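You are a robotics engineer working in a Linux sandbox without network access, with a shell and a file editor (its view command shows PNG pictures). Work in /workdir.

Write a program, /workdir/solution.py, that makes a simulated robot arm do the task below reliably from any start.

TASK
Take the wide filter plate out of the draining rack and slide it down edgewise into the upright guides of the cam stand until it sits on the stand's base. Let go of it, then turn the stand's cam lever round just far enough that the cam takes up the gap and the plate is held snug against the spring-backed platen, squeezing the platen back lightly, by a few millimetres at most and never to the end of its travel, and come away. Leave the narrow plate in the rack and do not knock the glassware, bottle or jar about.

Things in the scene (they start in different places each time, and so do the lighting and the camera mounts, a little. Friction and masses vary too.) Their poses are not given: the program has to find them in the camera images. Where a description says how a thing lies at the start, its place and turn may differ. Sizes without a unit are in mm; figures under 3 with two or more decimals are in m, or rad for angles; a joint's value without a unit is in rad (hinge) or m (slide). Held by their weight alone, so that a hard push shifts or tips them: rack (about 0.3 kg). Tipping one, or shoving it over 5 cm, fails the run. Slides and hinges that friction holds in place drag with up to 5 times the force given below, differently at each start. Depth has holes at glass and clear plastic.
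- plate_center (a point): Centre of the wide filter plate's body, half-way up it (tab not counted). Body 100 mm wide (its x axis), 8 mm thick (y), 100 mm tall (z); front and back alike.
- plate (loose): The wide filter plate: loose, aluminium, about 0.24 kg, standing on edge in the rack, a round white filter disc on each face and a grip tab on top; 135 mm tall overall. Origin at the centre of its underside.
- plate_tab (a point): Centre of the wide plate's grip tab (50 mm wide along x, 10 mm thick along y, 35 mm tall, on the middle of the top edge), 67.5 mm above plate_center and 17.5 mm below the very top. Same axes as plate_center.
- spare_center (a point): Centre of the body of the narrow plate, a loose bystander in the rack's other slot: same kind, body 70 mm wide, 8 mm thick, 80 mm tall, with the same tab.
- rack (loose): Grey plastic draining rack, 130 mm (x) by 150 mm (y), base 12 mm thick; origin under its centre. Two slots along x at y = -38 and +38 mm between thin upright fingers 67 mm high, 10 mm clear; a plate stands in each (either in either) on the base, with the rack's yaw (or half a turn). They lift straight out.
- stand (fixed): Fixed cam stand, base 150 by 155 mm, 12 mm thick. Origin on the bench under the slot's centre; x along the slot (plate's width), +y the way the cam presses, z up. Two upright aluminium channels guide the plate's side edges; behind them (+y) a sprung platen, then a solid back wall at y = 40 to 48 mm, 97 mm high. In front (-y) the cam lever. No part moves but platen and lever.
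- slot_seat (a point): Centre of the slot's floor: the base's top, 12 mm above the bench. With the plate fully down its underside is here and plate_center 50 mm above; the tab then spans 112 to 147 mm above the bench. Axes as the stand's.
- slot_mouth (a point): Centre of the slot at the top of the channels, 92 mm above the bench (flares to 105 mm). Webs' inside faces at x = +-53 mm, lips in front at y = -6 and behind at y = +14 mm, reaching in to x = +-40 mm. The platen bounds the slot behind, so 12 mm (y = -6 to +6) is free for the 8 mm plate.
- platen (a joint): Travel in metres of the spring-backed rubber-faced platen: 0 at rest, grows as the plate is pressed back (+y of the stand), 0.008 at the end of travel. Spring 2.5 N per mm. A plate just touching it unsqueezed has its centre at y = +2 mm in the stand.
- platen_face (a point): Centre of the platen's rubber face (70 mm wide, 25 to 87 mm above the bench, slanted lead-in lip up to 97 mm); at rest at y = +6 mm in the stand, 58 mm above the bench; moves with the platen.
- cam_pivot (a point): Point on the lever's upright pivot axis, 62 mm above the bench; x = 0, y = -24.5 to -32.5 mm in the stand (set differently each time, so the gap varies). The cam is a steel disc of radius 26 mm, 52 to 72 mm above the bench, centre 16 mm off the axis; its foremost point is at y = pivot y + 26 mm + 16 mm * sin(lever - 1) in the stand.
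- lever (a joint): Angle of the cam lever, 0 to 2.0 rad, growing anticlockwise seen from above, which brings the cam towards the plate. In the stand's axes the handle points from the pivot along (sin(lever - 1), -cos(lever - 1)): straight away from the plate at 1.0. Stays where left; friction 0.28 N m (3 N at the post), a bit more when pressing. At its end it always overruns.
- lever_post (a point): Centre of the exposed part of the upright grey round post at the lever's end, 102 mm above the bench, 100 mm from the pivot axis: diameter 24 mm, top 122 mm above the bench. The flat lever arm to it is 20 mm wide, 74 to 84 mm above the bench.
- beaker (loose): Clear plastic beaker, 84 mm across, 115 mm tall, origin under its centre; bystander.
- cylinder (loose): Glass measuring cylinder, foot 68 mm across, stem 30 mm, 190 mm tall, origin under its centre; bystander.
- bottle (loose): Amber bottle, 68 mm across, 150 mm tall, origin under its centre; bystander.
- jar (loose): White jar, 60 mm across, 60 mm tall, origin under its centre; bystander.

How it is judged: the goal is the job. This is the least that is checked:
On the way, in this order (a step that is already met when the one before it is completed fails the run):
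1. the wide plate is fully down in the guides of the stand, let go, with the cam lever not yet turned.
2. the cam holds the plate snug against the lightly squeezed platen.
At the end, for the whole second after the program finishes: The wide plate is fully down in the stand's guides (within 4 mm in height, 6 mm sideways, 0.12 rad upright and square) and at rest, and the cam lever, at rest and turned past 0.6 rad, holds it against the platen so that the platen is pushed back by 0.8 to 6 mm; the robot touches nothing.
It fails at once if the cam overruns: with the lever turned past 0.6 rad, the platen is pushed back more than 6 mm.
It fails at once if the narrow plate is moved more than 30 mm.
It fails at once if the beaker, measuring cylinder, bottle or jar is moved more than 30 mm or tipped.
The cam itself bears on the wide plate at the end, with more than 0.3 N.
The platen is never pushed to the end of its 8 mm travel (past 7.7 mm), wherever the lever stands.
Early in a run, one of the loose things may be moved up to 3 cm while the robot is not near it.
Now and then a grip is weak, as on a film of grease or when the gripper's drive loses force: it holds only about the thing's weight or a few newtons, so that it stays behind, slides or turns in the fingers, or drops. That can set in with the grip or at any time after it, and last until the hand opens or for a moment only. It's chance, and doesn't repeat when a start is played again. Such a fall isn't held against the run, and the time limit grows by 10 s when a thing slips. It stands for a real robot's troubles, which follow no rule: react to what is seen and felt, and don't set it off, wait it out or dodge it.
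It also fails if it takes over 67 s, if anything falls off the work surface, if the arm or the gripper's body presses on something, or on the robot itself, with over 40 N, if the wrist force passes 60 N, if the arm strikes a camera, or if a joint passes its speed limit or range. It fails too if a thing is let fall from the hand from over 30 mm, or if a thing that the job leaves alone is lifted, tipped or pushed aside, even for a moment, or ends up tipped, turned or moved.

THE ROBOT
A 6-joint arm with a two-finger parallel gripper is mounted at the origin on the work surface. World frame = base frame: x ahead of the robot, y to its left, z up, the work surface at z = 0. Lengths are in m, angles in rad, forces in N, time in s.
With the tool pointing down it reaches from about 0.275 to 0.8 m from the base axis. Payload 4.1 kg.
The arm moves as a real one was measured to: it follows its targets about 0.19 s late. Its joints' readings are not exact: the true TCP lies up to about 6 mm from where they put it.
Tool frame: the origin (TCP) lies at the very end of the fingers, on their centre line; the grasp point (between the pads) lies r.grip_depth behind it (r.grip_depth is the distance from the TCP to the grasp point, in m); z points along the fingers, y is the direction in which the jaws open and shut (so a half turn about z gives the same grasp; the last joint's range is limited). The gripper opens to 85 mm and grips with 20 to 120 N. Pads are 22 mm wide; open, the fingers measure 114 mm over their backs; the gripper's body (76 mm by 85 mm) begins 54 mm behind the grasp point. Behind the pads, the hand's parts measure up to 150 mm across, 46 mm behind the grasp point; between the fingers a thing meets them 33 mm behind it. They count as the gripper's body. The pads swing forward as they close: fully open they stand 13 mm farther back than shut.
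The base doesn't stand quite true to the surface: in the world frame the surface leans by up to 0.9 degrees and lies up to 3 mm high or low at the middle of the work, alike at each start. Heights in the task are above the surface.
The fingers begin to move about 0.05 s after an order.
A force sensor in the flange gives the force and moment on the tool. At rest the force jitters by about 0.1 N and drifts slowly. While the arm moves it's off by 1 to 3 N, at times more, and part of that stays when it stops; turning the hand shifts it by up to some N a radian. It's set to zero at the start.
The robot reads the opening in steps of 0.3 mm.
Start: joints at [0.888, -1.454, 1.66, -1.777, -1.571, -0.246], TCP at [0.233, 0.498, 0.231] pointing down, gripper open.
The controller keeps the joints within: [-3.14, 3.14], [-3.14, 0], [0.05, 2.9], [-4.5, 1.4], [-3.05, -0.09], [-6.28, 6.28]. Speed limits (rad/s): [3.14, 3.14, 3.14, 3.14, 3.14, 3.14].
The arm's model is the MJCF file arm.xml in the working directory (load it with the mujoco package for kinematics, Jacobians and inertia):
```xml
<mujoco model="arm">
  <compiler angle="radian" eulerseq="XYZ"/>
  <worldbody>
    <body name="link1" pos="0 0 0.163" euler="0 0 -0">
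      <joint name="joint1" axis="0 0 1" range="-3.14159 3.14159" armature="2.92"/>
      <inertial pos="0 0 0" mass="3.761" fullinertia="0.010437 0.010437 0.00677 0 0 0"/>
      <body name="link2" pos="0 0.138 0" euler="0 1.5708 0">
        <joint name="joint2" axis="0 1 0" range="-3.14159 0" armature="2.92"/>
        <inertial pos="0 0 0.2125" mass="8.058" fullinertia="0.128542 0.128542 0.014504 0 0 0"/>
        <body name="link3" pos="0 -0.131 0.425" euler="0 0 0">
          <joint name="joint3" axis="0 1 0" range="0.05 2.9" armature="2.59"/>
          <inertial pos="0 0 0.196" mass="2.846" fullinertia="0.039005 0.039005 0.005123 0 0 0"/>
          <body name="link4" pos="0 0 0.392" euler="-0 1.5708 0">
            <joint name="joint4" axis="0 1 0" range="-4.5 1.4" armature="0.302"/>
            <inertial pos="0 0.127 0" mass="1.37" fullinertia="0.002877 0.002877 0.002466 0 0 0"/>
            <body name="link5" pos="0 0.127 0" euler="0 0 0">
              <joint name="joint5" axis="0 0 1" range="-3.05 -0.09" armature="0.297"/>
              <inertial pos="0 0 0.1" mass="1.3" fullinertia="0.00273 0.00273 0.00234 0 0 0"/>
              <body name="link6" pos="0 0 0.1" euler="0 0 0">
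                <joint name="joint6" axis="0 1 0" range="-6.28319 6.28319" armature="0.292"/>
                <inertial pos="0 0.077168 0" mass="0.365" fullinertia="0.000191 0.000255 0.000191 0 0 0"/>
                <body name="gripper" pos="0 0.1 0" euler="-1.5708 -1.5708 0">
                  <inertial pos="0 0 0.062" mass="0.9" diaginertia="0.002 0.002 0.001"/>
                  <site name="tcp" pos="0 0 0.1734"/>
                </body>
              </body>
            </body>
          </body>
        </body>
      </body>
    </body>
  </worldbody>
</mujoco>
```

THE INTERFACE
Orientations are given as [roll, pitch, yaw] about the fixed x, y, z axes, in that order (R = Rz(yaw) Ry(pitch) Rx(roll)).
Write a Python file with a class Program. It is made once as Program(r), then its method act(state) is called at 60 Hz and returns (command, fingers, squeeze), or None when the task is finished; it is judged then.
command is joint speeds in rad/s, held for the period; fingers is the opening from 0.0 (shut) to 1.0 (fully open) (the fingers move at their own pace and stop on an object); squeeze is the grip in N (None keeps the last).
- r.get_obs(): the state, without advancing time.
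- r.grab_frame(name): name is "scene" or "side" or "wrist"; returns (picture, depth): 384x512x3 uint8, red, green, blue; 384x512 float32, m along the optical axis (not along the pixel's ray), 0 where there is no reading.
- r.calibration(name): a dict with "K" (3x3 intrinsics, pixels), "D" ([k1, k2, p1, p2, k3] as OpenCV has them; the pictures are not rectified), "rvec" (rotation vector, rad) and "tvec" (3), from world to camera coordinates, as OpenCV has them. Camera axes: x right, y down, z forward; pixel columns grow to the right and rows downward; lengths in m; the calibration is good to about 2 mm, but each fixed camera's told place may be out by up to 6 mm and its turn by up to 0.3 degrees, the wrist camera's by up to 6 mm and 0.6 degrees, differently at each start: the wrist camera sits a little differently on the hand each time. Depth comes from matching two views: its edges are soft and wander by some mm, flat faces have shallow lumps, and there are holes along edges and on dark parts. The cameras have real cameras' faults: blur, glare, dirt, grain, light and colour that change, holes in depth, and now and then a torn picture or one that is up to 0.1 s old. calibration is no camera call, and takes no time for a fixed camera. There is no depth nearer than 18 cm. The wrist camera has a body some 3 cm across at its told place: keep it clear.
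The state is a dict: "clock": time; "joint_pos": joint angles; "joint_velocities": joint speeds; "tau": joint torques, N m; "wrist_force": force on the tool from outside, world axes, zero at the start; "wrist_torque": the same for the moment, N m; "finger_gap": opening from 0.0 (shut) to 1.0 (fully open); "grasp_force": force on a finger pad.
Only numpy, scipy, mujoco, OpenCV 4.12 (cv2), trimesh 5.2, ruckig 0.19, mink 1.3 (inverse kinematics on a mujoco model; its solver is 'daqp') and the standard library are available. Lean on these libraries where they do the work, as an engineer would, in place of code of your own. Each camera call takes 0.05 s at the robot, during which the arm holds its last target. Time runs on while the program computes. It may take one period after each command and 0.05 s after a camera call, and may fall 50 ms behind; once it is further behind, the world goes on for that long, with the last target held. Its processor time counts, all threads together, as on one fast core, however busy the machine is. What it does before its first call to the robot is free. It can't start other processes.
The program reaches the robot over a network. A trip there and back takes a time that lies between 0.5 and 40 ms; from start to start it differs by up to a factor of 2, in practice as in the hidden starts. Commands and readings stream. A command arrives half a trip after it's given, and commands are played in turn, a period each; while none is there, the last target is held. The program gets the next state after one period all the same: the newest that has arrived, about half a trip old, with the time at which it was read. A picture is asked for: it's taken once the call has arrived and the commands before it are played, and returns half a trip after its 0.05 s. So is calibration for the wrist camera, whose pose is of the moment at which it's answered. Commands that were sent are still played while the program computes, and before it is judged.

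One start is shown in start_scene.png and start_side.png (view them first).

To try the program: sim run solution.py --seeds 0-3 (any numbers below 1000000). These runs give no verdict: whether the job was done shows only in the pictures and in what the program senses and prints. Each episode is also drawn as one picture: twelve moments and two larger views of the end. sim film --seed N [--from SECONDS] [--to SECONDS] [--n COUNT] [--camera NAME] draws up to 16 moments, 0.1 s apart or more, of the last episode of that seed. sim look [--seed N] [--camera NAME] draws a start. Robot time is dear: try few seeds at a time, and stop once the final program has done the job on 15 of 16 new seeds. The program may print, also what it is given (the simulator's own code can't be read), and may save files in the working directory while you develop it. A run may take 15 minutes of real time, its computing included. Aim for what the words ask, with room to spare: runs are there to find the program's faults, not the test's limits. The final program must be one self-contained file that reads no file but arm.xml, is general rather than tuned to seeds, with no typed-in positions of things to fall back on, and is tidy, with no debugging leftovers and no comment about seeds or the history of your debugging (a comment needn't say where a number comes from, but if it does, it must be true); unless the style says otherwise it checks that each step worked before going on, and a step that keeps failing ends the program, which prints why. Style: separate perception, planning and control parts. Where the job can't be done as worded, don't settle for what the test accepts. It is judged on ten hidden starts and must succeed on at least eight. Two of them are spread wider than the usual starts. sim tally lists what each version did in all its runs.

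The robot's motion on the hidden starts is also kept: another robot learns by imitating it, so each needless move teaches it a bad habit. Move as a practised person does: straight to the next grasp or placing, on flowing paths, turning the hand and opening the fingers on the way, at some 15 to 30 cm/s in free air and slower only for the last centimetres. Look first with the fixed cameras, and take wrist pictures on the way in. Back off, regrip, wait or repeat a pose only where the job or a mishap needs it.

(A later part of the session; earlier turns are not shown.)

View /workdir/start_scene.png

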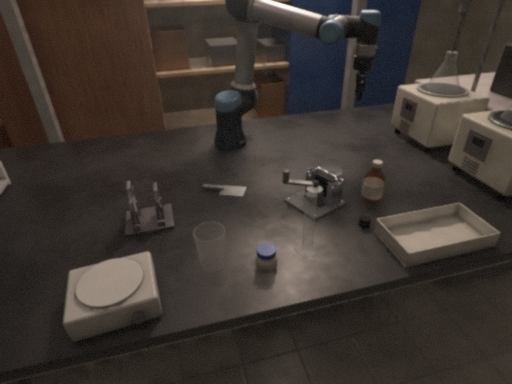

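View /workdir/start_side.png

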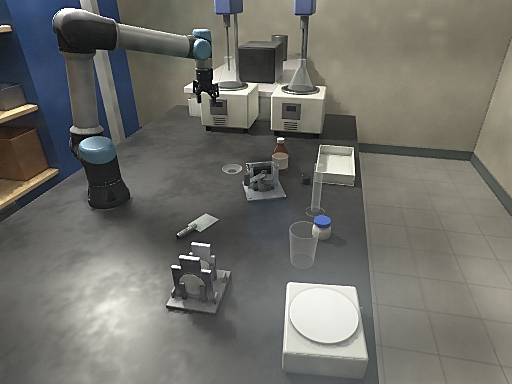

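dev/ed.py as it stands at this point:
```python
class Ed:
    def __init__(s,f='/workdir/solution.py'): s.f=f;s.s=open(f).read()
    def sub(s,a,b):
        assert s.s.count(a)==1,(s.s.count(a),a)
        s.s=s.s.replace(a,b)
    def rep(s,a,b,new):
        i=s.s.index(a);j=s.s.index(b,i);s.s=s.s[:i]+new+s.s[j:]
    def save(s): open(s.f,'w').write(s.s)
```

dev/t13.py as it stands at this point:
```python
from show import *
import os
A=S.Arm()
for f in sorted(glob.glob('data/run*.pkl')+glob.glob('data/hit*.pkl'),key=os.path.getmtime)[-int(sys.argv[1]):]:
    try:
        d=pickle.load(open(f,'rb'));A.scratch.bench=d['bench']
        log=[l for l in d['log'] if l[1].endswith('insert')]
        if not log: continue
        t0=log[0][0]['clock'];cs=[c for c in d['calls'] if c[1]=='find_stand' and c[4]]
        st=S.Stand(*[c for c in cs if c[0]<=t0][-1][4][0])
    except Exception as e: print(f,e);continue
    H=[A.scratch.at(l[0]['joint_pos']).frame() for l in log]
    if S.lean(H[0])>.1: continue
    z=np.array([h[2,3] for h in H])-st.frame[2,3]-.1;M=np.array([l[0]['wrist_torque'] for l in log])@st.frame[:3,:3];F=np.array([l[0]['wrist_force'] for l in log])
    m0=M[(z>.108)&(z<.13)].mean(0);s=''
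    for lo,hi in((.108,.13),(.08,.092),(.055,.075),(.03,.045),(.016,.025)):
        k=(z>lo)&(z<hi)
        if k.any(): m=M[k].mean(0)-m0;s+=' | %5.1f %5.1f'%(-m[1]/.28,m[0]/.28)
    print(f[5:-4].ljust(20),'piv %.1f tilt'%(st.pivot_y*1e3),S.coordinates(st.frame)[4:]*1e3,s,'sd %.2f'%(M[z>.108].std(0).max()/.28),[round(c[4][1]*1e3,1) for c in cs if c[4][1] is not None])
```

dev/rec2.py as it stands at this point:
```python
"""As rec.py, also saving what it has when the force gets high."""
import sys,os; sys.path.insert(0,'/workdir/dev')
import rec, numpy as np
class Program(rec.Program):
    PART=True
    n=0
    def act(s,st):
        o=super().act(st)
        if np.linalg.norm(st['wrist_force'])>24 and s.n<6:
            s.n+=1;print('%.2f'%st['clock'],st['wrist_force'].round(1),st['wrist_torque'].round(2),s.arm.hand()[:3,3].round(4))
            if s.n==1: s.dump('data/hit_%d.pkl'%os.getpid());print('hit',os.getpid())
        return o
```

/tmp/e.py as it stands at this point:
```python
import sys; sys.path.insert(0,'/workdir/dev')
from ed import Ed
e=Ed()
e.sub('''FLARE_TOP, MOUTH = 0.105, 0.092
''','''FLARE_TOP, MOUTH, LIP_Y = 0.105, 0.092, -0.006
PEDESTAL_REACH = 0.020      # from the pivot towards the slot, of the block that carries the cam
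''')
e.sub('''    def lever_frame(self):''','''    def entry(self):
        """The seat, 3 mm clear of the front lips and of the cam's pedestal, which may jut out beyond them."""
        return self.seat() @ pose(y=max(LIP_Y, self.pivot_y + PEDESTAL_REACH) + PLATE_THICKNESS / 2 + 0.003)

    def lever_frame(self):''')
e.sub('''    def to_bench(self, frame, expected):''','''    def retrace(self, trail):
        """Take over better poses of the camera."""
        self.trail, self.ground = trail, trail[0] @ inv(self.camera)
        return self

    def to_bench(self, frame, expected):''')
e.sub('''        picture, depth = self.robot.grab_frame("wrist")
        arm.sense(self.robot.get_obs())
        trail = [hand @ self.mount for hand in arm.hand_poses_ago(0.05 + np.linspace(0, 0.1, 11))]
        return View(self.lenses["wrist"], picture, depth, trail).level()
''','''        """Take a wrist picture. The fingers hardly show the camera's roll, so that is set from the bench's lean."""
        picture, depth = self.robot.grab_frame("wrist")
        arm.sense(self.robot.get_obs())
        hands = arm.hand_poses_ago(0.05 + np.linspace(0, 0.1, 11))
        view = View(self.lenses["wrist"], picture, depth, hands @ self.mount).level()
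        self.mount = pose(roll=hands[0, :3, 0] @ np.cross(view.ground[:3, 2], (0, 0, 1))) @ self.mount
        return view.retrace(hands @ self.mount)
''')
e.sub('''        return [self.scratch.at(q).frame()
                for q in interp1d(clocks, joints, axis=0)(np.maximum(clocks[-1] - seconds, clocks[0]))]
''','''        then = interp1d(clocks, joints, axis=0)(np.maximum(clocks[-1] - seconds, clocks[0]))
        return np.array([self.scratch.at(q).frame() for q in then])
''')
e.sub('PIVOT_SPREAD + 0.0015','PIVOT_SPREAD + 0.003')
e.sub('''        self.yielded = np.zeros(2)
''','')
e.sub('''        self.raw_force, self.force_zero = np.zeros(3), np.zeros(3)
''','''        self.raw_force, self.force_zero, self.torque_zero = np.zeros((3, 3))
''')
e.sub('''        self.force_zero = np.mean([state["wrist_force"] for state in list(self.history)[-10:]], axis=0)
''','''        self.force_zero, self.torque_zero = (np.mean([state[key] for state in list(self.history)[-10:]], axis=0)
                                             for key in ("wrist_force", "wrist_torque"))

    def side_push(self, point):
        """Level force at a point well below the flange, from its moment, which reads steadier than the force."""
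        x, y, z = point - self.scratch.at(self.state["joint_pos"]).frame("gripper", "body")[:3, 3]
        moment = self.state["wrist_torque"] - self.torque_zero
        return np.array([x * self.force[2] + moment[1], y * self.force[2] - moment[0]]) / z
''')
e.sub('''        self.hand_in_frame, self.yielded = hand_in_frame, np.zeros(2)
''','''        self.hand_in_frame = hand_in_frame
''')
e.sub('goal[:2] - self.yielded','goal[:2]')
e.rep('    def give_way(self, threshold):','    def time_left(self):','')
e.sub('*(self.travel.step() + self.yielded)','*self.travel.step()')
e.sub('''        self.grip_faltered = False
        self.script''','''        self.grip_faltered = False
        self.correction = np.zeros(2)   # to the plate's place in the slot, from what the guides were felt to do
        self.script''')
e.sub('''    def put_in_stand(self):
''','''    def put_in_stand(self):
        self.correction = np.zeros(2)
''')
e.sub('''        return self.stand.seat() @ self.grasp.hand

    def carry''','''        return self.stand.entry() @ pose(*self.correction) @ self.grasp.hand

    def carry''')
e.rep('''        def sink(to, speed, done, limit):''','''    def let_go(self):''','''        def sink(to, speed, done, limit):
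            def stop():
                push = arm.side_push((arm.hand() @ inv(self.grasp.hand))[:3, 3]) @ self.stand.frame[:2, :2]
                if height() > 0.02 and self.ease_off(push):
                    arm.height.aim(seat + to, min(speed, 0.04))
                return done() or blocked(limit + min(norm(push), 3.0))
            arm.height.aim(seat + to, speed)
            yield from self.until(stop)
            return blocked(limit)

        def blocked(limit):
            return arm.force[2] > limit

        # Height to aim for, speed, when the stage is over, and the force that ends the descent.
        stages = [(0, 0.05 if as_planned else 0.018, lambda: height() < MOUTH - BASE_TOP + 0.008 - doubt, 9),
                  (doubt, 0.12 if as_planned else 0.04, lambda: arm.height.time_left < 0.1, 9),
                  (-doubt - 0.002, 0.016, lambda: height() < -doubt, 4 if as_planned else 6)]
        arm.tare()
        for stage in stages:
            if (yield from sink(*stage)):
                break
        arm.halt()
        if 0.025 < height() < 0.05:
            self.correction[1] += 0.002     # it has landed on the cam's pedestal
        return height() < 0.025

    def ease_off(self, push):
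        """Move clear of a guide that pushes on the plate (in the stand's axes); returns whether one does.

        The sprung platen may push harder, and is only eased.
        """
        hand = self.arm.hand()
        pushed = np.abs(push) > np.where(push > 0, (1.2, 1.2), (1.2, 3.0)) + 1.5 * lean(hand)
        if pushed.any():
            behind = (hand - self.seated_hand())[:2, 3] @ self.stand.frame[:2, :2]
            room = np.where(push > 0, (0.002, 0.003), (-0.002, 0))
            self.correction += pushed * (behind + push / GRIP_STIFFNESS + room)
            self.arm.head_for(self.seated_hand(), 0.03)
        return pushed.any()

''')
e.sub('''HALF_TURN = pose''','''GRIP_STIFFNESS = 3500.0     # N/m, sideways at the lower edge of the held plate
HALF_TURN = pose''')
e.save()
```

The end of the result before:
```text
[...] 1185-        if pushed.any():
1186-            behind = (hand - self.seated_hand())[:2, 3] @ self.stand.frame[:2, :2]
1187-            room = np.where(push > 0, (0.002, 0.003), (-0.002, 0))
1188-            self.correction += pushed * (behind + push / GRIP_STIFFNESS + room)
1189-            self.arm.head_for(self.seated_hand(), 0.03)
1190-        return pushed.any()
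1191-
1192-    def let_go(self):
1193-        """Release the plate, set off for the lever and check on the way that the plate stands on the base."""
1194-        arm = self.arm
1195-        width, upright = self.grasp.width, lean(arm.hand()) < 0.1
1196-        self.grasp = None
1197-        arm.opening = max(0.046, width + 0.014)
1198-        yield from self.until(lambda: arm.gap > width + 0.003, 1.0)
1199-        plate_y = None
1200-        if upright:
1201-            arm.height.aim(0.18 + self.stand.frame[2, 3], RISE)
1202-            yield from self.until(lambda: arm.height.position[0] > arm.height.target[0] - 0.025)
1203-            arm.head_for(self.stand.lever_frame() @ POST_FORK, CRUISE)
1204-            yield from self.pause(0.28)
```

```bash
cd /workdir && cat > /tmp/e.py <<'E'
import sys; sys.path.insert(0,'/workdir/dev')
from ed import Ed
e=Ed()
e.rep('''        def sink(to, speed, done, limit):''','''        # Height to aim for''','''        def blocked(limit):
            return arm.force[2] > limit + min(norm(self.guides_push()), 3.0)

        def sink(to, speed, done, limit):
            def stop():
                if self.ease_off():
                    arm.height.aim(seat + to, min(speed, 0.04))
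                return done() or blocked(limit)
            arm.height.aim(seat + to, speed)
            yield from self.until(stop)
            return blocked(limit)

''')
e.sub("and the force that ends the descent.","and the force beyond friction that ends the descent.")
e.rep('''    def ease_off(self, push):''','''        if pushed.any():''','''    def guides_push(self):
        """The level force on the plate's lower edge, in the stand's axes."""
        return self.arm.side_push((self.arm.hand() @ inv(self.grasp.hand))[:3, 3]) @ self.stand.frame[:2, :2]

    def ease_off(self):
        """Move clear of a guide that pushes on the plate; returns whether one does. The platen may be leant on."""
        hand, push = self.arm.hand(), self.guides_push()
        uncertainty = 1.5 * lean(hand) + 0.2 * abs(self.arm.force[2])
        pushed = np.abs(push) > np.where(push > 0, (1.0, 1.0), (1.0, 2.5)) + uncertainty
''')
e.save()
E
python /tmp/e.py && cat > dev/f_front.py <<'E'
"""Aims the plate 6 mm too far forward, to try easing off the lips."""
import sys; sys.path.insert(0,'/workdir/dev')
import rec2, rec
S=rec.S;f=S.Stand.entry
S.Stand.entry=lambda s:f(s)@S.pose(y=-.0065)
Program=rec2.Program
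E
sim run dev/rec2.py --seeds 113 2>&1 | grep -v drawn; sim run dev/f_front.py --seeds 113 2>&1 | grep -v drawn; python dev/t13.py 2
```

```text
seed 113: ran (17.82 s, 0.22 s of it while the program computed)
  peaks (forces smoothed over 0.04 s; joint_speed as a share of its limit): {'wrist_N': 17.42, 'joint_speed': 0.45}
  printed:
    Done: the plate is clamped, the platen pushed back by about 3.0 mm.
    run_517_88_9956 0.0:look_round 0.4:take_from_rack/home_in 4.2:take_from_rack 5.1:take_from_rack/grip 5.4:carry 7.4:carry/home_in 8.3:insert 10.6:let_go 11.4:turn_lever 14.7:come_away
1 run
seed 113: ran (23.19 s, 0.71 s of it while the program computed)
  peaks (forces smoothed over 0.04 s; joint_speed as a share of its limit): {'wrist_N': 21.43, 'joint_speed': 0.23}
  printed:
    Recovering: the plate caught on the guides
    Recovering: the plate caught on the guides
    Recovering: the plate caught on the guides
    Stopped: the plate keeps catching on the guides
    run_523_89_11027 0.0:look_round 0.5:take_from_rack/home_in 4.2:take_from_rack 5.2:take_from_rack/grip 5.5:carry 7.4:carry/home_in 8.6:insert 10.0:carry 10.6:carry/home_in 11.3:insert 16.6:carry 17.2:carry/home_in 20.3:insert
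1 run
run_517_88_9956      piv -24.4 tilt [-10.3  -0.5]  |  -0.0   0.0 |  -0.1  -1.3 |  -0.0  -1.9 |  -0.0  -1.8 |  -0.0  -1.9 sd 0.07 [np.float64(1.3), np.float64(4.7)]
run_523_89_11027     piv -24.2 tilt [-10.2  -0.4]  |  -0.0   0.0 sd 0.21 []
```

```bash
cd /workdir && python dev/show.py run_523_89_11027 8.6 17 4 | cut -c1-150;  python dev/show.py run_517_88_9956 9.2 11 3 | cut -c1-150
```

```text
0.00 calibrate_wrist  True cpu 0.089
0.00 survey  ([ 495.  -260.     0.  -130.9    0.     0. ], [515.   85.    0.  130.9   0.    0. ]) cpu 0.547
3.63 find_rack drift 24.9 0.0 ([ 502.5 -257.2    1.1 -150.7   -8.8    0.2], [ 508.7 -218.8   13.1 -161.1   -8.8    0.3]) cpu 0.028
4.23 find_rack drift 1.6 6.7 ([ 501.7 -257.7    0.8 -146.5   -8.8   -0.1], [ 507.6 -220.3   12.8 -152.6   -8.8   -0.1]) cpu 0.044
7.71 find_slip drift 25.7 0.0 None cpu 0.016
7.71 find_stand drift 25.7 0.0 (([522.3  84.8   1.  231.3 -10.1  -1.2], -23.9, 49.7), None) cpu 0.028
8.28 find_slip drift 3.5 5.6 [  -2.8    0.   103.2    0.   120.  3141.6] cpu 0.012
8.28 find_stand drift 3.5 5.6 (([523.   89.4   0.9 230.1 -10.2  -0.4], -24.2, 45.6), None) cpu 0.024
11.18 find_slip drift 0.1 7.6 None cpu 0.024
11.18 find_stand drift 0.1 7.6 (([523.   89.6   1.2 231.9  -9.8   0.1], -24.4, 46.2), None) cpu 0.048
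11.43 find_slip drift 0.0 0.7 None cpu 0.020
11.43 find_stand drift 0.0 0.7 (([523.   89.6   0.7 232.5 -10.   -0. ], -24.4, 45.5), None) cpu 0.028
17.78 find_slip drift 0.0 7.8 [   3.     0.   106.     0.     0.  3141.6] cpu 0.024
17.78 find_stand drift 0.0 7.8 (([522.9  89.6   0.3 231.8  -9.7   0. ], -24.4, 47.6), None) cpu 0.028
18.33 find_slip drift 1.3 3.0 [   3.     0.   106.     0.     0.  3141.6] cpu 0.016
18.33 find_stand drift 1.3 3.0 (([523.8  89.7   0.5 231.8 -10.8  -0.1], -24.3, 43.1), None) cpu 0.040
18.65 find_slip drift 1.8 2.6 None cpu 0.020
18.65 find_stand drift 1.8 2.6 (([523.1  89.5   0.7 231.7  -9.6   0. ], -24.4, 44.1), None) cpu 0.036
19.21 find_slip drift 2.0 8.2 [   3.     0.   106.     0.     0.  3141.6] cpu 0.028
19.21 find_stand drift 2.0 8.2 (([522.6  89.4   0.8 231.8  -9.5  -0. ], -24.4, 50.2), None) cpu 0.048
19.74 find_slip drift 0.1 1.4 [  -2.6    0.   103.2    0.   108.  3141.6] cpu 0.028
19.74 find_stand drift 0.1 1.4 (([522.6  89.3   1.  231.2  -9.    0. ], -24.3, 46.1), None) cpu 0.048
8.61 carry/home_in [520.9  82.9 227.5 229.3] [ -0.9   2.  -10.2] F [ 0.8 -1.  -2.4] M [-0.3 -0.3  0.5] gap 9.7 g 26
8.68 insert [520.4  83.8 223.8 230.1] [-0.4  1.1 -6.7] F [ 0.5 -2.2 -1.5] M [-0.2 -0.7  0.4] gap 9.7 g 26
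8.74 insert [520.1  84.3 220.8 230.3] [-0.1  0.6 -4.1] F [ 0.9 -1.5 -2.6] M [ 0.  -1.3  0.4] gap 9.7 g 26
8.81 insert [520.   84.6 218.9 230.4] [-0.   0.3 -3.3] F [ 0.4 -2.  -3.5] M [ 0.1 -1.9  0.5] gap 9.7 g 26
8.88 insert [520.   84.7 217.7 230.4] [-0.   0.1 -3.4] F [ 1.8 -1.8 -3.3] M [ 0.1 -2.6  0.7] gap 9.7 g 26
8.94 insert [520.   84.8 216.7 230.3] [-0.   0.1 -3.6] F [ 1.5 -1.1 -2.9] M [ 0.4 -2.9  0.4] gap 9.7 g 26
9.01 insert [520.   84.9 215.7 230.2] [-0.   0.  -3.7] F [ 1.7 -1.4 -2.6] M [ 0.4 -3.1  0.4] gap 9.7 g 26
9.07 insert [520.   84.9 214.5 230.2] [ 0.  -0.  -3.8] F [ 1.2 -1.2 -2.9] M [ 0.5 -3.1  0.6] gap 9.7 g 26
9.14 insert [520.   84.9 213.4 230.1] [ 0.  -0.  -3.8] F [ 1.5 -1.5 -2.7] M [ 0.2 -3.3  0.8] gap 9.7 g 26
9.21 insert [519.9  84.9 212.2 230.1] [ 0.1 -0.  -3.8] F [ 1.8 -1.2 -3.5] M [ 0.6 -3.2  0.7] gap 9.7 g 26
9.28 insert [519.9  84.9 211.  230.1] [ 0.1 -0.  -3.9] F [ 1.4 -1.9 -3. ] M [ 0.6 -3.2  0.5] gap 9.7 g 26
9.34 insert [519.9  84.9 209.9 230.1] [ 0.1 -0.  -3.9] F [ 0.9 -1.3 -2.8] M [ 0.5 -3.1  0.5] gap 9.7 g 26
9.41 insert [519.9  84.9 208.7 230.1] [ 0.1 -0.  -3.9] F [ 1.1 -1.3 -3.2] M [ 0.4 -3.2  0.5] gap 9.7 g 26
9.47 insert [519.9  84.9 207.5 230.1] [ 0.1 -0.  -3.9] F [ 1.3 -1.3 -2.4] M [ 0.4 -3.2  0.6] gap 9.7 g 26
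9.54 insert [519.9  84.9 206.3 230.1] [ 0.1 -0.  -3.9] F [ 0.5 -1.1 -3. ] M [ 0.5 -3.2  0.5] gap 9.7 g 26
9.61 insert [519.9  84.9 205.1 230.1] [ 0.1 -0.  -3.9] F [ 1.2 -0.9 -2.9] M [ 0.4 -3.2  0.4] gap 9.7 g 26
9.68 insert [519.9  84.9 203.9 230.1] [ 0.1 -0.  -3.9] F [ 0.8 -1.2 -2.9] M [ 0.3 -3.2  0.4] gap 9.7 g 26
9.74 insert [519.9  84.9 202.7 230.1] [ 0.1 -0.  -3.9] F [ 1.1 -1.7 -2.5] M [ 0.4 -3.2  0.5] gap 9.7 g 26
9.81 insert [519.9  84.9 201.5 230.1] [ 0.1 -0.  -3.9] F [ 1.2 -1.5 -2.9] M [ 0.3 -3.2  0.6] gap 9.7 g 26
9.88 insert [519.9  84.9 200.3 230.1] [ 0.1 -0.  -3.9] F [ 1.4 -1.2 -2.6] M [ 0.3 -3.2  0.7] gap 9.7 g 26
9.94 insert [519.9  84.9 199.1 230.1] [ 0.1 -0.  -3.9] F [ 2.  -0.9 -2.9] M [ 0.5 -3.2  0.9] gap 9.7 g 26
10.01 insert [520.1  84.9 198.2 230. ] [-0.1 -0.  -4.2] F [ 3.4 -0.5  8.2] M [ 1.2 -0.1  0.3] gap 9.7 g 28
10.07 carry [520.6  84.9 197.6 230. ] [-0.6 -0.   0.7] F [ 5.6  0.3 12.9] M [ 2.1 -4.8  0.3] gap 9.7 g 28
10.14 carry [520.8  84.9 197.4 229.9] [-0.8 -0.   2.7] F [ 5.9  0.2 13.2] M [ 2.5 -5.3 -0. ] gap 9.7 g 29
10.21 carry [520.5  84.9 197.7 230. ] [-0.5 -0.   6.8] F [ 3.5 -1.   4.9] M [ 0.8 -4.8  0.5] gap 9.7 g 27
10.28 carry [520.1  84.9 198.3 230.1] [-0.1 -0.  13.1] F [ 0.6 -1.2 -3.2] M [ 0.6 -3.3  0.4] gap 9.7 g 26
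10.34 carry [519.8  84.9 200.2 230.1] [ 0.2 -0.  19.2] F [ 0.9 -1.  -3.8] M [ 0.9 -3.3  0.5] gap 9.7 g 26
10.41 carry [519.8  84.9 204.2 230.1] [ 0.2 -0.  23.2] F [ 0.2 -0.7 -3.4] M [ 0.9 -3.3  0.4] gap 9.7 g 26
10.47 carry [519.9  84.9 209.9 230.1] [ 0.1 -0.  25.5] F [ 0.5 -2.3 -3.5] M [ 1.  -3.2  0.5] gap 9.7 g 26
10.54 carry [519.9  84.9 216.7 230.1] [ 0.1 -0.  26.7] F [ 1.3 -0.4 -3.1] M [ 0.9 -3.2  0.5] gap 9.7 g 26
10.61 carry/home_in [520.   84.9 224.1 230.1] [-0.  -0.  27.3] F [ 1.2 -0.7 -4. ] M [ 1.  -3.2  0.8] gap 9.7 g 26
10.68 carry/home_in [520.   84.9 231.8 230.1] [-0.1 -0.  27.6] F [ 0.4 -1.8 -3.2] M [ 0.9 -3.2  0.4] gap 9.7 g 26
10.74 carry/home_in [520.1  84.9 239.6 230.1] [-0.1 -0.  27.8] F [ 1.6 -1.1 -3. ] M [ 0.8 -3.2  0.4] gap 9.7 g 26
10.81 carry/home_in [520.1  84.9 247.5 230.1] [-0.1 -0.  27.7] F [ 1.8 -1.5 -3.1] M [ 0.9 -3.2  0.5] gap 9.7 g 26
10.88 carry/home_in [520.1  84.9 255.5 230.1] [-0.1 -0.  26.2] F [ 1.1 -1.3 -4.4] M [ 1.  -3.2  0.4] gap 9.7 g 26
10.94 carry/home_in [520.1  84.9 263.4 230.1] [-0.1 -0.  22.2] F [ 0.4 -1.1 -4.5] M [ 1.1 -3.1  0.5] gap 9.7 g 26
11.01 carry/home_in [520.1  84.9 270.9 230.1] [-0.1  0.  16. ] F [ 0.6 -1.  -3.8] M [ 0.9 -3.1  0.5] gap 9.7 g 26
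11.07 carry/home_in [520.2  84.9 277.1 230.1] [-0.2  0.   9.9] F [ 1.2 -0.  -3.7] M [ 0.8 -3.   0.5] gap 9.7 g 26
11.30 carry/home_in [520.   84.9 285.7 230.1] [0.  0.1 1.1] F [ 1.1 -0.9 -3.8] M [ 1.1 -3.1  0.4] gap 9.7 g 26
11.50 insert [520.   85.  286.2 230.8] [ 0.1  0.  -1.2] F [ 0.9 -1.4 -3.9] M [ 1.  -3.1  0.4] gap 9.7 g 26
11.57 insert [519.9  85.  286.1 231.1] [ 0.1 -0.1 -4.1] F [ 1.  -1.3 -3.6] M [ 1.  -3.   0.4] gap 9.7 g 26
11.63 insert [520.   85.  285.7 231.5] [ 0.  -0.1 -6.8] F [ 1.  -1.4 -3.2] M [ 0.9 -3.1  0.3] gap 9.7 g 26
11.70 insert [520.   84.9 284.3 231.8] [ 0. -0. -7.] F [ 1.1 -1.7 -3. ] M [ 0.6 -3.1  0.5] gap 9.7 g 26
11.77 insert [520.   84.9 282.2 232.1] [ 0.1 -0.  -4.6] F [ 1.  -0.8 -3.1] M [ 0.5 -3.2  0.7] gap 9.7 g 26
11.83 insert [520.   84.9 280.1 232.3] [ 0.1 -0.  -1.6] F [ 1.5 -1.7 -3. ] M [ 0.4 -3.3  0.7] gap 9.7 g 26
11.90 insert [519.9  84.9 278.7 232.4] [ 0.1 -0.  -0.3] F [ 1.2 -1.2 -3.1] M [ 0.5 -3.2  0.6] gap 9.7 g 26
11.97 insert [519.9  84.9 278.3 232.5] [ 0.1 -0.  -0.9] F [ 1.1 -1.1 -3. ] M [ 0.4 -3.3  0.6] gap 9.7 g 26
12.03 insert [519.9  84.9 278.2 232.5] [ 0.1 -0.  -2. ] F [ 1.2 -1.6 -2.7] M [ 0.5 -3.2  0.6] gap 9.7 g 26
12.10 insert [520.   84.9 277.9 232.5] [ 0.1 -0.  -2.9] F [ 0.8 -1.6 -2.9] M [ 0.5 -3.2  0.5] gap 9.7 g 26
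12.17 insert [520.   84.9 277.1 232.5] [ 0.1 -0.  -3.4] F [ 0.7 -1.6 -3. ] M [ 0.5 -3.2  0.3] gap 9.7 g 26
12.23 insert [520.   84.9 276.2 232.5] [ 0.1 -0.  -3.6] F [ 1.2 -1.6 -3. ] M [ 0.5 -3.2  0.3] gap 9.7 g 26
12.30 insert [520.   84.9 275.1 232.5] [ 0.1 -0.  -3.8] F [ 1.5 -1.7 -2.2] M [ 0.5 -3.2  0.4] gap 9.7 g 26
12.37 insert [520.   84.9 274.  232.5] [ 0.1 -0.  -3.8] F [ 0.7 -1.7 -2.4] M [ 0.4 -3.2  0.6] gap 9.7 g 26
12.43 insert [519.9  84.9 272.8 232.5] [ 0.1 -0.  -3.9] F [ 0.8 -1.6 -2.1] M [ 0.4 -3.2  0.5] gap 9.7 g 26
12.50 insert [519.9  84.9 271.6 232.5] [ 0.1 -0.  -3.9] F [ 0.9 -1.4 -2.8] M [ 0.4 -3.2  0.7] gap 9.7 g 26
12.57 insert [519.9  84.9 270.4 232.5] [ 0.1 -0.  -3.9] F [ 1.7 -0.9 -2.6] M [ 0.3 -3.3  0.6] gap 9.7 g 26
12.63 insert [520.   84.9 269.3 232.5] [ 0.1 -0.  -3.9] F [ 1.9 -1.7 -2.6] M [ 0.3 -3.3  0.7] gap 9.7 g 26
12.70 insert [519.9  84.9 268.  232.5] [ 0.1 -0.  -3.9] F [ 1.8 -1.7 -2.2] M [ 0.3 -3.3  0.7] gap 9.7 g 26
12.77 insert [519.9  84.9 266.9 232.5] [ 0.1 -0.  -3.9] F [ 1.1 -0.8 -1.9] M [ 0.1 -3.3  0.7] gap 9.7 g 26
12.83 insert [519.9  84.9 265.6 232.5] [ 0.1 -0.  -3.9] F [ 1.  -0.8 -2.2] M [ 0.2 -3.3  0.7] gap 9.7 g 26
12.90 insert [519.9  84.9 264.5 232.5] [ 0.1 -0.  -3.9] F [ 1.  -0.9 -2.7] M [ 0.4 -3.3  0.7] gap 9.7 g 26
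12.97 insert [519.9  84.9 263.2 232.5] [ 0.1 -0.  -3.9] F [ 1.3 -0.9 -2.8] M [ 0.4 -3.2  0.6] gap 9.7 g 26
13.03 insert [519.9  84.9 262.1 232.5] [ 0.1 -0.  -3.9] F [ 1.1 -1.1 -2.9] M [ 0.5 -3.2  0.6] gap 9.7 g 26
13.10 insert [519.9  84.9 260.9 232.5] [ 0.1 -0.  -3.9] F [ 0.9 -1.1 -3.1] M [ 0.6 -3.2  0.6] gap 9.7 g 26
13.17 insert [519.9  84.9 259.7 232.5] [ 0.1 -0.  -3.9] F [ 1.2 -1.4 -2.6] M [ 0.5 -3.3  0.5] gap 9.7 g 26
13.23 insert [519.9  84.9 258.5 232.5] [ 0.1 -0.  -3.9] F [ 1.4 -0.9 -3.2] M [ 0.6 -3.2  0.7] gap 9.7 g 26
13.30 insert [519.9  84.9 257.3 232.5] [ 0.1 -0.  -3.9] F [ 1.  -1.2 -2.6] M [ 0.5 -3.3  0.6] gap 9.7 g 26
13.37 insert [519.9  84.9 256.1 232.5] [ 0.1 -0.  -3.9] F [ 1.1 -0.6 -2.1] M [ 0.4 -3.3  0.5] gap 9.7 g 26
13.43 insert [519.9  84.9 254.8 232.5] [ 0.1 -0.  -3.9] F [ 1.5 -1.6 -3. ] M [ 0.4 -3.3  0.5] gap 9.7 g 26
13.50 insert [519.9  84.9 253.7 232.5] [ 0.1 -0.  -3.9] F [ 1.3 -1.8 -2. ] M [ 0.1 -3.2  0.6] gap 9.7 g 26
13.57 insert [519.9  84.9 252.5 232.5] [ 0.1 -0.  -3.9] F [ 1.  -1.5 -2.5] M [ 0.4 -3.2  0.5] gap 9.7 g 26
13.63 insert [519.9  84.9 251.2 232.5] [ 0.1 -0.  -3.9] F [ 0.9 -1.  -2.8] M [ 0.3 -3.3  0.6] gap 9.7 g 26
13.70 insert [519.9  84.9 250.  232.5] [ 0.1 -0.  -3.9] F [ 1.2 -0.9 -2.3] M [ 0.3 -3.2  0.5] gap 9.7 g 26
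13.77 insert [519.9  84.9 248.9 232.5] [ 0.1 -0.  -3.9] F [ 1.3 -1.  -2.9] M [ 0.4 -3.3  0.6] gap 9.7 g 26
13.83 insert [519.9  84.9 247.7 232.5] [ 0.1 -0.  -3.9] F [ 0.7 -1.7 -2.9] M [ 0.3 -3.2  0.4] gap 9.7 g 26
13.90 insert [519.9  84.9 246.5 232.5] [ 0.1 -0.  -3.9] F [ 1.5 -1.5 -2.4] M [ 0.3 -3.3  0.6] gap 9.7 g 26
13.97 insert [519.9  84.9 245.2 232.5] [ 0.1 -0.  -3.9] F [ 1.7 -1.1 -2.6] M [ 0.2 -3.3  0.7] gap 9.7 g 26
14.03 insert [519.9  84.9 244.  232.5] [ 0.1 -0.  -3.9] F [ 1.  -1.5 -3.1] M [ 0.4 -3.2  0.6] gap 9.7 g 26
14.10 insert [519.9  85.  242.9 232.5] [ 0.1 -0.  -3.9] F [ 1. -1. -3.] M [ 0.4 -3.3  0.5] gap 9.7 g 26
14.17 insert [519.9  84.9 241.7 232.5] [ 0.1 -0.  -3.9] F [ 1.2 -1.6 -2.7] M [ 0.6 -3.3  0.7] gap 9.7 g 26
14.23 insert [519.9  84.9 240.5 232.5] [ 0.1 -0.  -3.9] F [ 1.  -1.9 -2.2] M [ 0.3 -3.3  0.5] gap 9.7 g 26
14.30 insert [519.9  84.9 239.3 232.5] [ 0.1 -0.  -3.9] F [ 1.  -1.4 -1.9] M [ 0.2 -3.2  0.5] gap 9.7 g 26
14.37 insert [519.9  84.9 238.1 232.5] [ 0.1 -0.  -3.9] F [ 1.1 -1.5 -2.6] M [ 0.2 -3.2  0.6] gap 9.7 g 26
14.43 insert [519.9  84.9 236.8 232.5] [ 0.1 -0.  -3.9] F [ 1.2 -2.  -2. ] M [ 0.3 -3.2  0.7] gap 9.7 g 26
14.50 insert [519.9  84.9 235.6 232.5] [ 0.1 -0.  -3.9] F [ 1.  -1.2 -2.5] M [ 0.2 -3.2  0.4] gap 9.7 g 26
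14.57 insert [519.9  84.9 234.5 232.5] [ 0.1 -0.  -3.9] F [ 0.9 -1.2 -2.3] M [ 0.3 -3.3  0.6] gap 9.7 g 26
14.63 insert [519.9  84.9 233.2 232.5] [ 0.1 -0.  -3.9] F [ 0.5 -0.9 -2.6] M [ 0.6 -3.2  0.5] gap 9.7 g 26
14.70 insert [519.9  84.9 232.1 232.5] [ 0.1 -0.  -3.9] F [ 1.2 -1.7 -2.7] M [ 0.5 -3.2  0.7] gap 9.7 g 26
14.77 insert [519.9  84.9 230.9 232.5] [ 0.1 -0.  -3.9] F [ 1.  -1.5 -3. ] M [ 0.5 -3.2  0.6] gap 9.7 g 26
14.83 insert [519.9  84.9 229.7 232.5] [ 0.1 -0.  -3.9] F [ 1.5 -1.1 -3. ] M [ 0.4 -3.2  0.7] gap 9.7 g 26
14.90 insert [519.9  84.9 228.5 232.5] [ 0.1 -0.  -3.9] F [ 1.  -1.1 -2.3] M [ 0.3 -3.2  0.5] gap 9.7 g 26
14.97 insert [519.9  84.9 227.3 232.5] [ 0.1 -0.  -3.9] F [ 0.8 -1.4 -2.4] M [ 0.2 -3.2  0.4] gap 9.7 g 26
15.03 insert [519.9  84.9 226.1 232.5] [ 0.1 -0.  -3.9] F [ 1.1 -1.5 -2.8] M [ 0.4 -3.3  0.6] gap 9.7 g 26
15.10 insert [519.9  84.9 224.8 232.5] [ 0.1 -0.  -3.9] F [ 0.9 -1.6 -2.5] M [ 0.1 -3.2  0.5] gap 9.7 g 26
15.17 insert [519.9  84.9 223.7 232.5] [ 0.1 -0.  -3.9] F [ 1.4 -1.7 -2.4] M [ 0.3 -3.3  0.5] gap 9.7 g 26
15.23 insert [519.9  84.9 222.5 232.5] [ 0.1 -0.  -3.9] F [ 1.  -1.9 -2.9] M [ 0.4 -3.2  0.4] gap 9.7 g 26
15.30 insert [519.9  84.9 221.3 232.5] [ 0.1 -0.  -3.9] F [ 1.1 -1.5 -3.1] M [ 0.6 -3.2  0.5] gap 9.7 g 26
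15.37 insert [519.9  84.9 220.1 232.5] [ 0.1 -0.  -3.9] F [ 1.  -1.1 -2.8] M [ 0.4 -3.3  0.5] gap 9.7 g 26
15.43 insert [519.9  84.9 218.9 232.5] [ 0.1 -0.  -3.9] F [ 1.  -1.5 -2.4] M [ 0.4 -3.2  0.5] gap 9.7 g 26
15.50 insert [519.9  84.9 217.6 232.5] [ 0.1 -0.  -3.9] F [ 1.4 -1.8 -2.8] M [ 0.4 -3.3  0.6] gap 9.7 g 26
15.57 insert [519.9  85.  216.5 232.5] [ 0.1 -0.  -3.9] F [ 1.4 -1.9 -2.7] M [ 0.5 -3.2  0.6] gap 9.7 g 26
15.63 insert [519.9  84.9 215.3 232.5] [ 0.1 -0.  -3.9] F [ 1.2 -1.5 -2.9] M [ 0.5 -3.2  0.5] gap 9.7 g 26
15.70 insert [519.9  84.9 214.  232.5] [ 0.1 -0.  -3.9] F [ 1.1 -1.4 -3. ] M [ 0.4 -3.3  0.5] gap 9.7 g 26
15.77 insert [519.9  84.9 212.9 232.5] [ 0.1 -0.  -3.9] F [ 0.8 -1.4 -3.1] M [ 0.3 -3.3  0.5] gap 9.7 g 26
15.83 insert [519.9  84.9 211.6 232.5] [ 0.1 -0.  -3.9] F [ 1.2 -1.6 -2.7] M [ 0.2 -3.3  0.6] gap 9.7 g 26
15.90 insert [519.9  84.9 210.5 232.5] [ 0.1 -0.  -3.9] F [ 1.4 -1.4 -2.4] M [ 0.3 -3.3  0.4] gap 9.7 g 26
15.97 insert [519.9  84.9 209.3 232.5] [ 0.1 -0.  -3.9] F [ 0.9 -1.4 -2.6] M [ 0.4 -3.3  0.4] gap 9.7 g 26
16.03 insert [519.9  84.9 208.  232.5] [ 0.1 -0.  -3.9] F [ 1.3 -1.6 -1.6] M [ 0.1 -3.2  0.7] gap 9.7 g 26
16.10 insert [519.9  84.9 206.9 232.5] [ 0.1 -0.  -3.9] F [ 1.4 -1.3 -2.2] M [ 0.2 -3.3  0.6] gap 9.7 g 26
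16.17 insert [519.9  84.9 205.6 232.5] [ 0.1 -0.  -3.9] F [ 1.2 -1.  -2.9] M [ 0.4 -3.2  0.6] gap 9.7 g 26
16.23 insert [519.9  84.9 204.5 232.5] [ 0.1 -0.  -3.9] F [ 0.8 -1.4 -2.7] M [ 0.4 -3.3  0.4] gap 9.7 g 26
16.30 insert [519.9  84.9 203.3 232.5] [ 0.1 -0.  -3.9] F [ 1.2 -1.5 -2.7] M [ 0.4 -3.2  0.7] gap 9.7 g 26
16.37 insert [519.9  85.  202.1 232.5] [ 0.1 -0.  -3.9] F [ 1.  -1.4 -3.3] M [ 0.7 -3.2  0.6] gap 9.7 g 26
16.43 insert [519.9  84.9 200.9 232.5] [ 0.1 -0.  -3.9] F [ 1.1 -1.5 -2.5] M [ 0.6 -3.2  0.5] gap 9.7 g 26
16.50 insert [519.9  84.9 199.7 232.5] [ 0.1 -0.  -3.9] F [ 1.  -1.4 -2.7] M [ 0.5 -3.1  0.4] gap 9.7 g 26
16.57 insert [519.9  84.9 198.5 232.5] [ 0.1 -0.  -3.9] F [ 1.  -1.1 -2.4] M [ 0.5 -3.3  0.5] gap 9.7 g 26
16.63 carry [520.2  84.9 197.6 232.4] [-0.2 -0.   0. ] F [ 3.1 -0.4  8.2] M [1.5 0.1 0.1] gap 9.7 g 28
16.70 carry [520.6  85.  197.  232.4] [-0.6 -0.   1.1] F [ 6.   0.  14.5] M [ 3.4 -4.5 -0.3] gap 9.7 g 29
16.77 carry [520.7  85.  197.  232.4] [-0.7 -0.1  3.5] F [ 4.6 -0.3 10.8] M [ 2.8 -3.5 -0.2] gap 9.7 g 28
16.83 carry [520.4  85.  197.4 232.4] [-0.4 -0.1  8.3] F [ 3.  -1.1  2.7] M [ 1.2 -4.3  0.4] gap 9.7 g 27
16.90 carry [520.   85.  198.2 232.5] [ 0.  -0.  14.8] F [ 1.2 -1.4 -3.6] M [ 0.4 -3.   0.6] gap 9.7 g 26
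16.97 carry [519.8  85.  200.6 232.5] [ 0.2 -0.  20.3] F [ 1.  -1.2 -4.2] M [ 0.8 -3.3  0.5] gap 9.7 g 26
0.00 calibrate_wrist  True cpu 0.068
0.00 survey  ([ 495.  -260.     0.  -130.9    0.     0. ], [515.   85.    0.  130.9   0.    0. ]) cpu 0.428
3.56 find_rack drift 24.9 0.1 ([ 502.6 -257.1    1.1 -152.3   -8.7    0.2], [ 508.6 -218.5   13.1 -163.4   -8.7    0.3]) cpu 0.020
4.16 find_rack drift 1.6 6.7 ([ 501.5 -257.7    1.  -146.    -8.6   -0.1], [ 507.6 -220.4   13.  -150.4   -8.6   -0.1]) cpu 0.024
7.68 find_slip drift 25.2 0.1 None cpu 0.012
7.68 find_stand drift 25.2 0.1 (([522.4  84.9   1.  232.9 -10.2  -1.2], -23.9, 49.3), None) cpu 0.024
8.23 find_slip drift 3.5 5.6 None cpu 0.020
8.23 find_stand drift 3.5 5.6 (([523.1  89.4   0.9 230.1 -10.3  -0.5], -24.4, 45.7), None) cpu 0.040
11.50 find_stand drift 2.2 11.5 (([522.5  89.    0.5 228.4  -9.7   0.1], -24.3, 49.6), 1.3) cpu 0.028
16.20 find_stand drift 0.1 3.9 (([517.   88.3   0.8 231.4   0.1  -4.7], -23.6, 970.7), 4.7) cpu 0.040
9.23 insert [521.3  91.7 197.3 230.1] [  0.1  -0.  -11.2] F [ 1.5 -1.6 -2.5] M [-0.4 -0.2  0.6] gap 9.7 g 26
9.28 insert [521.3  91.7 194.8 230.1] [  0.1   0.  -11.3] F [ 1.2 -1.7 -2.2] M [-0.3 -0.2  0.4] gap 9.7 g 26
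9.33 insert [521.3  91.7 192.3 230.1] [  0.1   0.  -12.1] F [ 1.2 -0.9 -2.6] M [-0.6 -0.2  0.5] gap 9.7 g 26
9.38 insert [521.3  91.7 189.8 230.1] [  0.1   0.  -14. ] F [ 0.6 -1.  -2.4] M [-0.5 -0.2  0.3] gap 9.7 g 26
9.43 insert [521.4  91.6 187.3 230. ] [  0.    0.1 -17. ] F [ 0.9 -2.8 -0.9] M [-6.8 -2.1  0.4] gap 9.7 g 26
9.48 insert [521.4  91.6 184.4 230. ] [ -0.    0.2 -20.1] F [ 1.5 -2.6 -1.5] M [-5.8 -1.4  0.5] gap 9.7 g 26
9.53 insert [521.4  91.6 181.  230. ] [ -0.1   0.2 -22.6] F [ 0.2 -2.1 -2.1] M [-5.6 -1.3  0.4] gap 9.7 g 26
9.58 insert [521.5  91.6 176.8 230. ] [ -0.1   0.2 -24.4] F [ 1.2 -2.6 -3.1] M [-5.7 -1.4  0.5] gap 9.7 g 26
9.63 insert [521.5  91.6 171.9 230. ] [ -0.1   0.2 -25.6] F [ 2.2 -1.6 -1.9] M [-5.8 -1.4  0.5] gap 9.7 g 26
9.68 insert [521.5  91.6 166.6 230. ] [ -0.1   0.2 -26.3] F [ 1.7 -3.  -2.4] M [-5.6 -1.3  0.3] gap 9.7 g 26
9.73 insert [521.5  91.5 161.1 230. ] [ -0.1   0.2 -26.7] F [ 2.3 -3.3 -2. ] M [-5.7 -1.3  0.5] gap 9.7 g 26
9.78 insert [521.5  91.5 155.4 230. ] [ -0.1   0.2 -26.8] F [ 1.9 -3.7 -2.7] M [-5.6 -1.3  0.4] gap 9.7 g 26
9.83 insert [521.5  91.5 149.5 230. ] [ -0.1   0.2 -26. ] F [ 0.3 -2.8 -2.3] M [-5.8 -1.4  0.6] gap 9.7 g 26
9.88 insert [521.5  91.5 143.6 230. ] [ -0.1   0.2 -23.9] F [ 1.7 -2.4 -2.2] M [-5.4 -1.2  0.9] gap 9.7 g 26
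9.93 insert [521.5  91.5 137.8 230. ] [ -0.1   0.2 -20.1] F [ 2.2 -1.8 -2.3] M [-5.6 -1.4  0.8] gap 9.7 g 26
9.98 insert [521.4  91.5 132.3 230. ] [ -0.    0.2 -15.3] F [ 1.9 -2.2 -3.1] M [-5.5 -1.4  0.6] gap 9.7 g 26
10.03 insert [521.4  91.5 127.5 230. ] [  0.    0.2 -10.5] F [ 1.6 -2.4 -2.8] M [-5.8 -1.3  0.6] gap 9.7 g 26
10.08 insert [521.3  91.5 123.8 230. ] [ 0.1  0.2 -6.7] F [ 1.2 -2.2 -2.9] M [-5.7 -1.3  0.6] gap 9.7 g 26
10.13 insert [521.2  91.6 121.1 230. ] [ 0.2  0.2 -4.3] F [ 1.1 -3.  -3.1] M [-5.5 -1.4  0.4] gap 9.7 g 26
10.18 insert [521.3  91.5 119.5 230. ] [ 0.1  0.2 -3.4] F [ 1.2 -3.  -2.4] M [-5.8 -1.4  0.6] gap 9.7 g 26
10.23 insert [521.3  91.5 118.4 230. ] [ 0.1  0.2 -3.1] F [ 1.1 -3.3 -2.1] M [-5.7 -1.3  0.6] gap 9.7 g 26
10.28 insert [521.3  91.5 117.6 230. ] [ 0.1  0.2 -3.2] F [ 0.8 -2.4 -2.2] M [-5.7 -1.4  0.4] gap 9.7 g 26
10.33 insert [521.3  91.5 116.9 230. ] [ 0.1  0.2 -3.3] F [ 1.3 -2.8 -2. ] M [-5.6 -1.3  0.6] gap 9.7 g 26
10.38 insert [521.3  91.5 116.2 230. ] [ 0.1  0.2 -3.3] F [ 1.2 -3.2 -2.1] M [-5.5 -1.3  0.7] gap 9.7 g 26
10.43 insert [521.3  91.5 115.5 229.9] [ 0.1  0.2 -3.4] F [ 1.  -3.2 -2.1] M [-5.6 -1.4  0.6] gap 9.7 g 26
10.48 insert [521.3  91.5 114.7 230. ] [ 0.1  0.2 -3.4] F [ 1.  -3.2 -2.1] M [-5.5 -1.4  0.5] gap 9.7 g 26
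10.53 insert [521.3  91.5 113.9 230. ] [ 0.1  0.2 -3.5] F [ 1.4 -2.5 -2.2] M [-5.6 -1.4  0.5] gap 9.7 g 26
10.58 let_go [521.4  91.5 113.3 229.9] [-0.   0.2  0.1] F [-1.6 -3.4 11.7] M [-6.1  7.   0.5] gap 9.7 g 28
10.63 let_go [521.8  91.5 113.2 230. ] [-0.4  0.2  0.2] F [-2.6 -2.9 20.3] M [-4.8 13.3  0.7] gap 9.7 g 30
10.68 let_go [521.7  91.6 112.8 230. ] [-0.3  0.1  0.6] F [ 0.5 -1.6 -0. ] M [-0.7 -0.1  0.3] gap 13.1 g 0
10.73 let_go [521.4  91.7 112.5 230.1] [0.  0.  1.1] F [ 0.9 -1.5  0.5] M [-0.4 -0.   0.4] gap 20.3 g 0
10.78 let_go [521.4  91.7 112.7 230.1] [0. 0. 2.] F [ 1.  -1.6  0.5] M [-0.4 -0.2  0.4] gap 27.8 g 0
10.83 let_go [521.4  91.7 113.  230.1] [ 0.  -0.   4.3] F [ 0.8 -1.6  0.5] M [-0.4 -0.1  0.3] gap 35.3 g 0
10.88 let_go [521.4  91.7 113.3 230.1] [ 0.  -0.   8.2] F [ 0.7 -1.5  0.1] M [-0.4 -0.1  0.4] gap 42.8 g 0
10.93 let_go [521.4  91.7 114.  230.1] [ 0.  -0.  13.5] F [ 0.6 -1.7 -0.2] M [-0.3 -0.1  0.4] gap 45.9 g 0
10.98 let_go [521.3  91.7 115.4 230.1] [ 0.1 -0.  19.7] F [ 1.  -1.5 -0.9] M [-0.2 -0.1  0.6] gap 45.9 g 0
```

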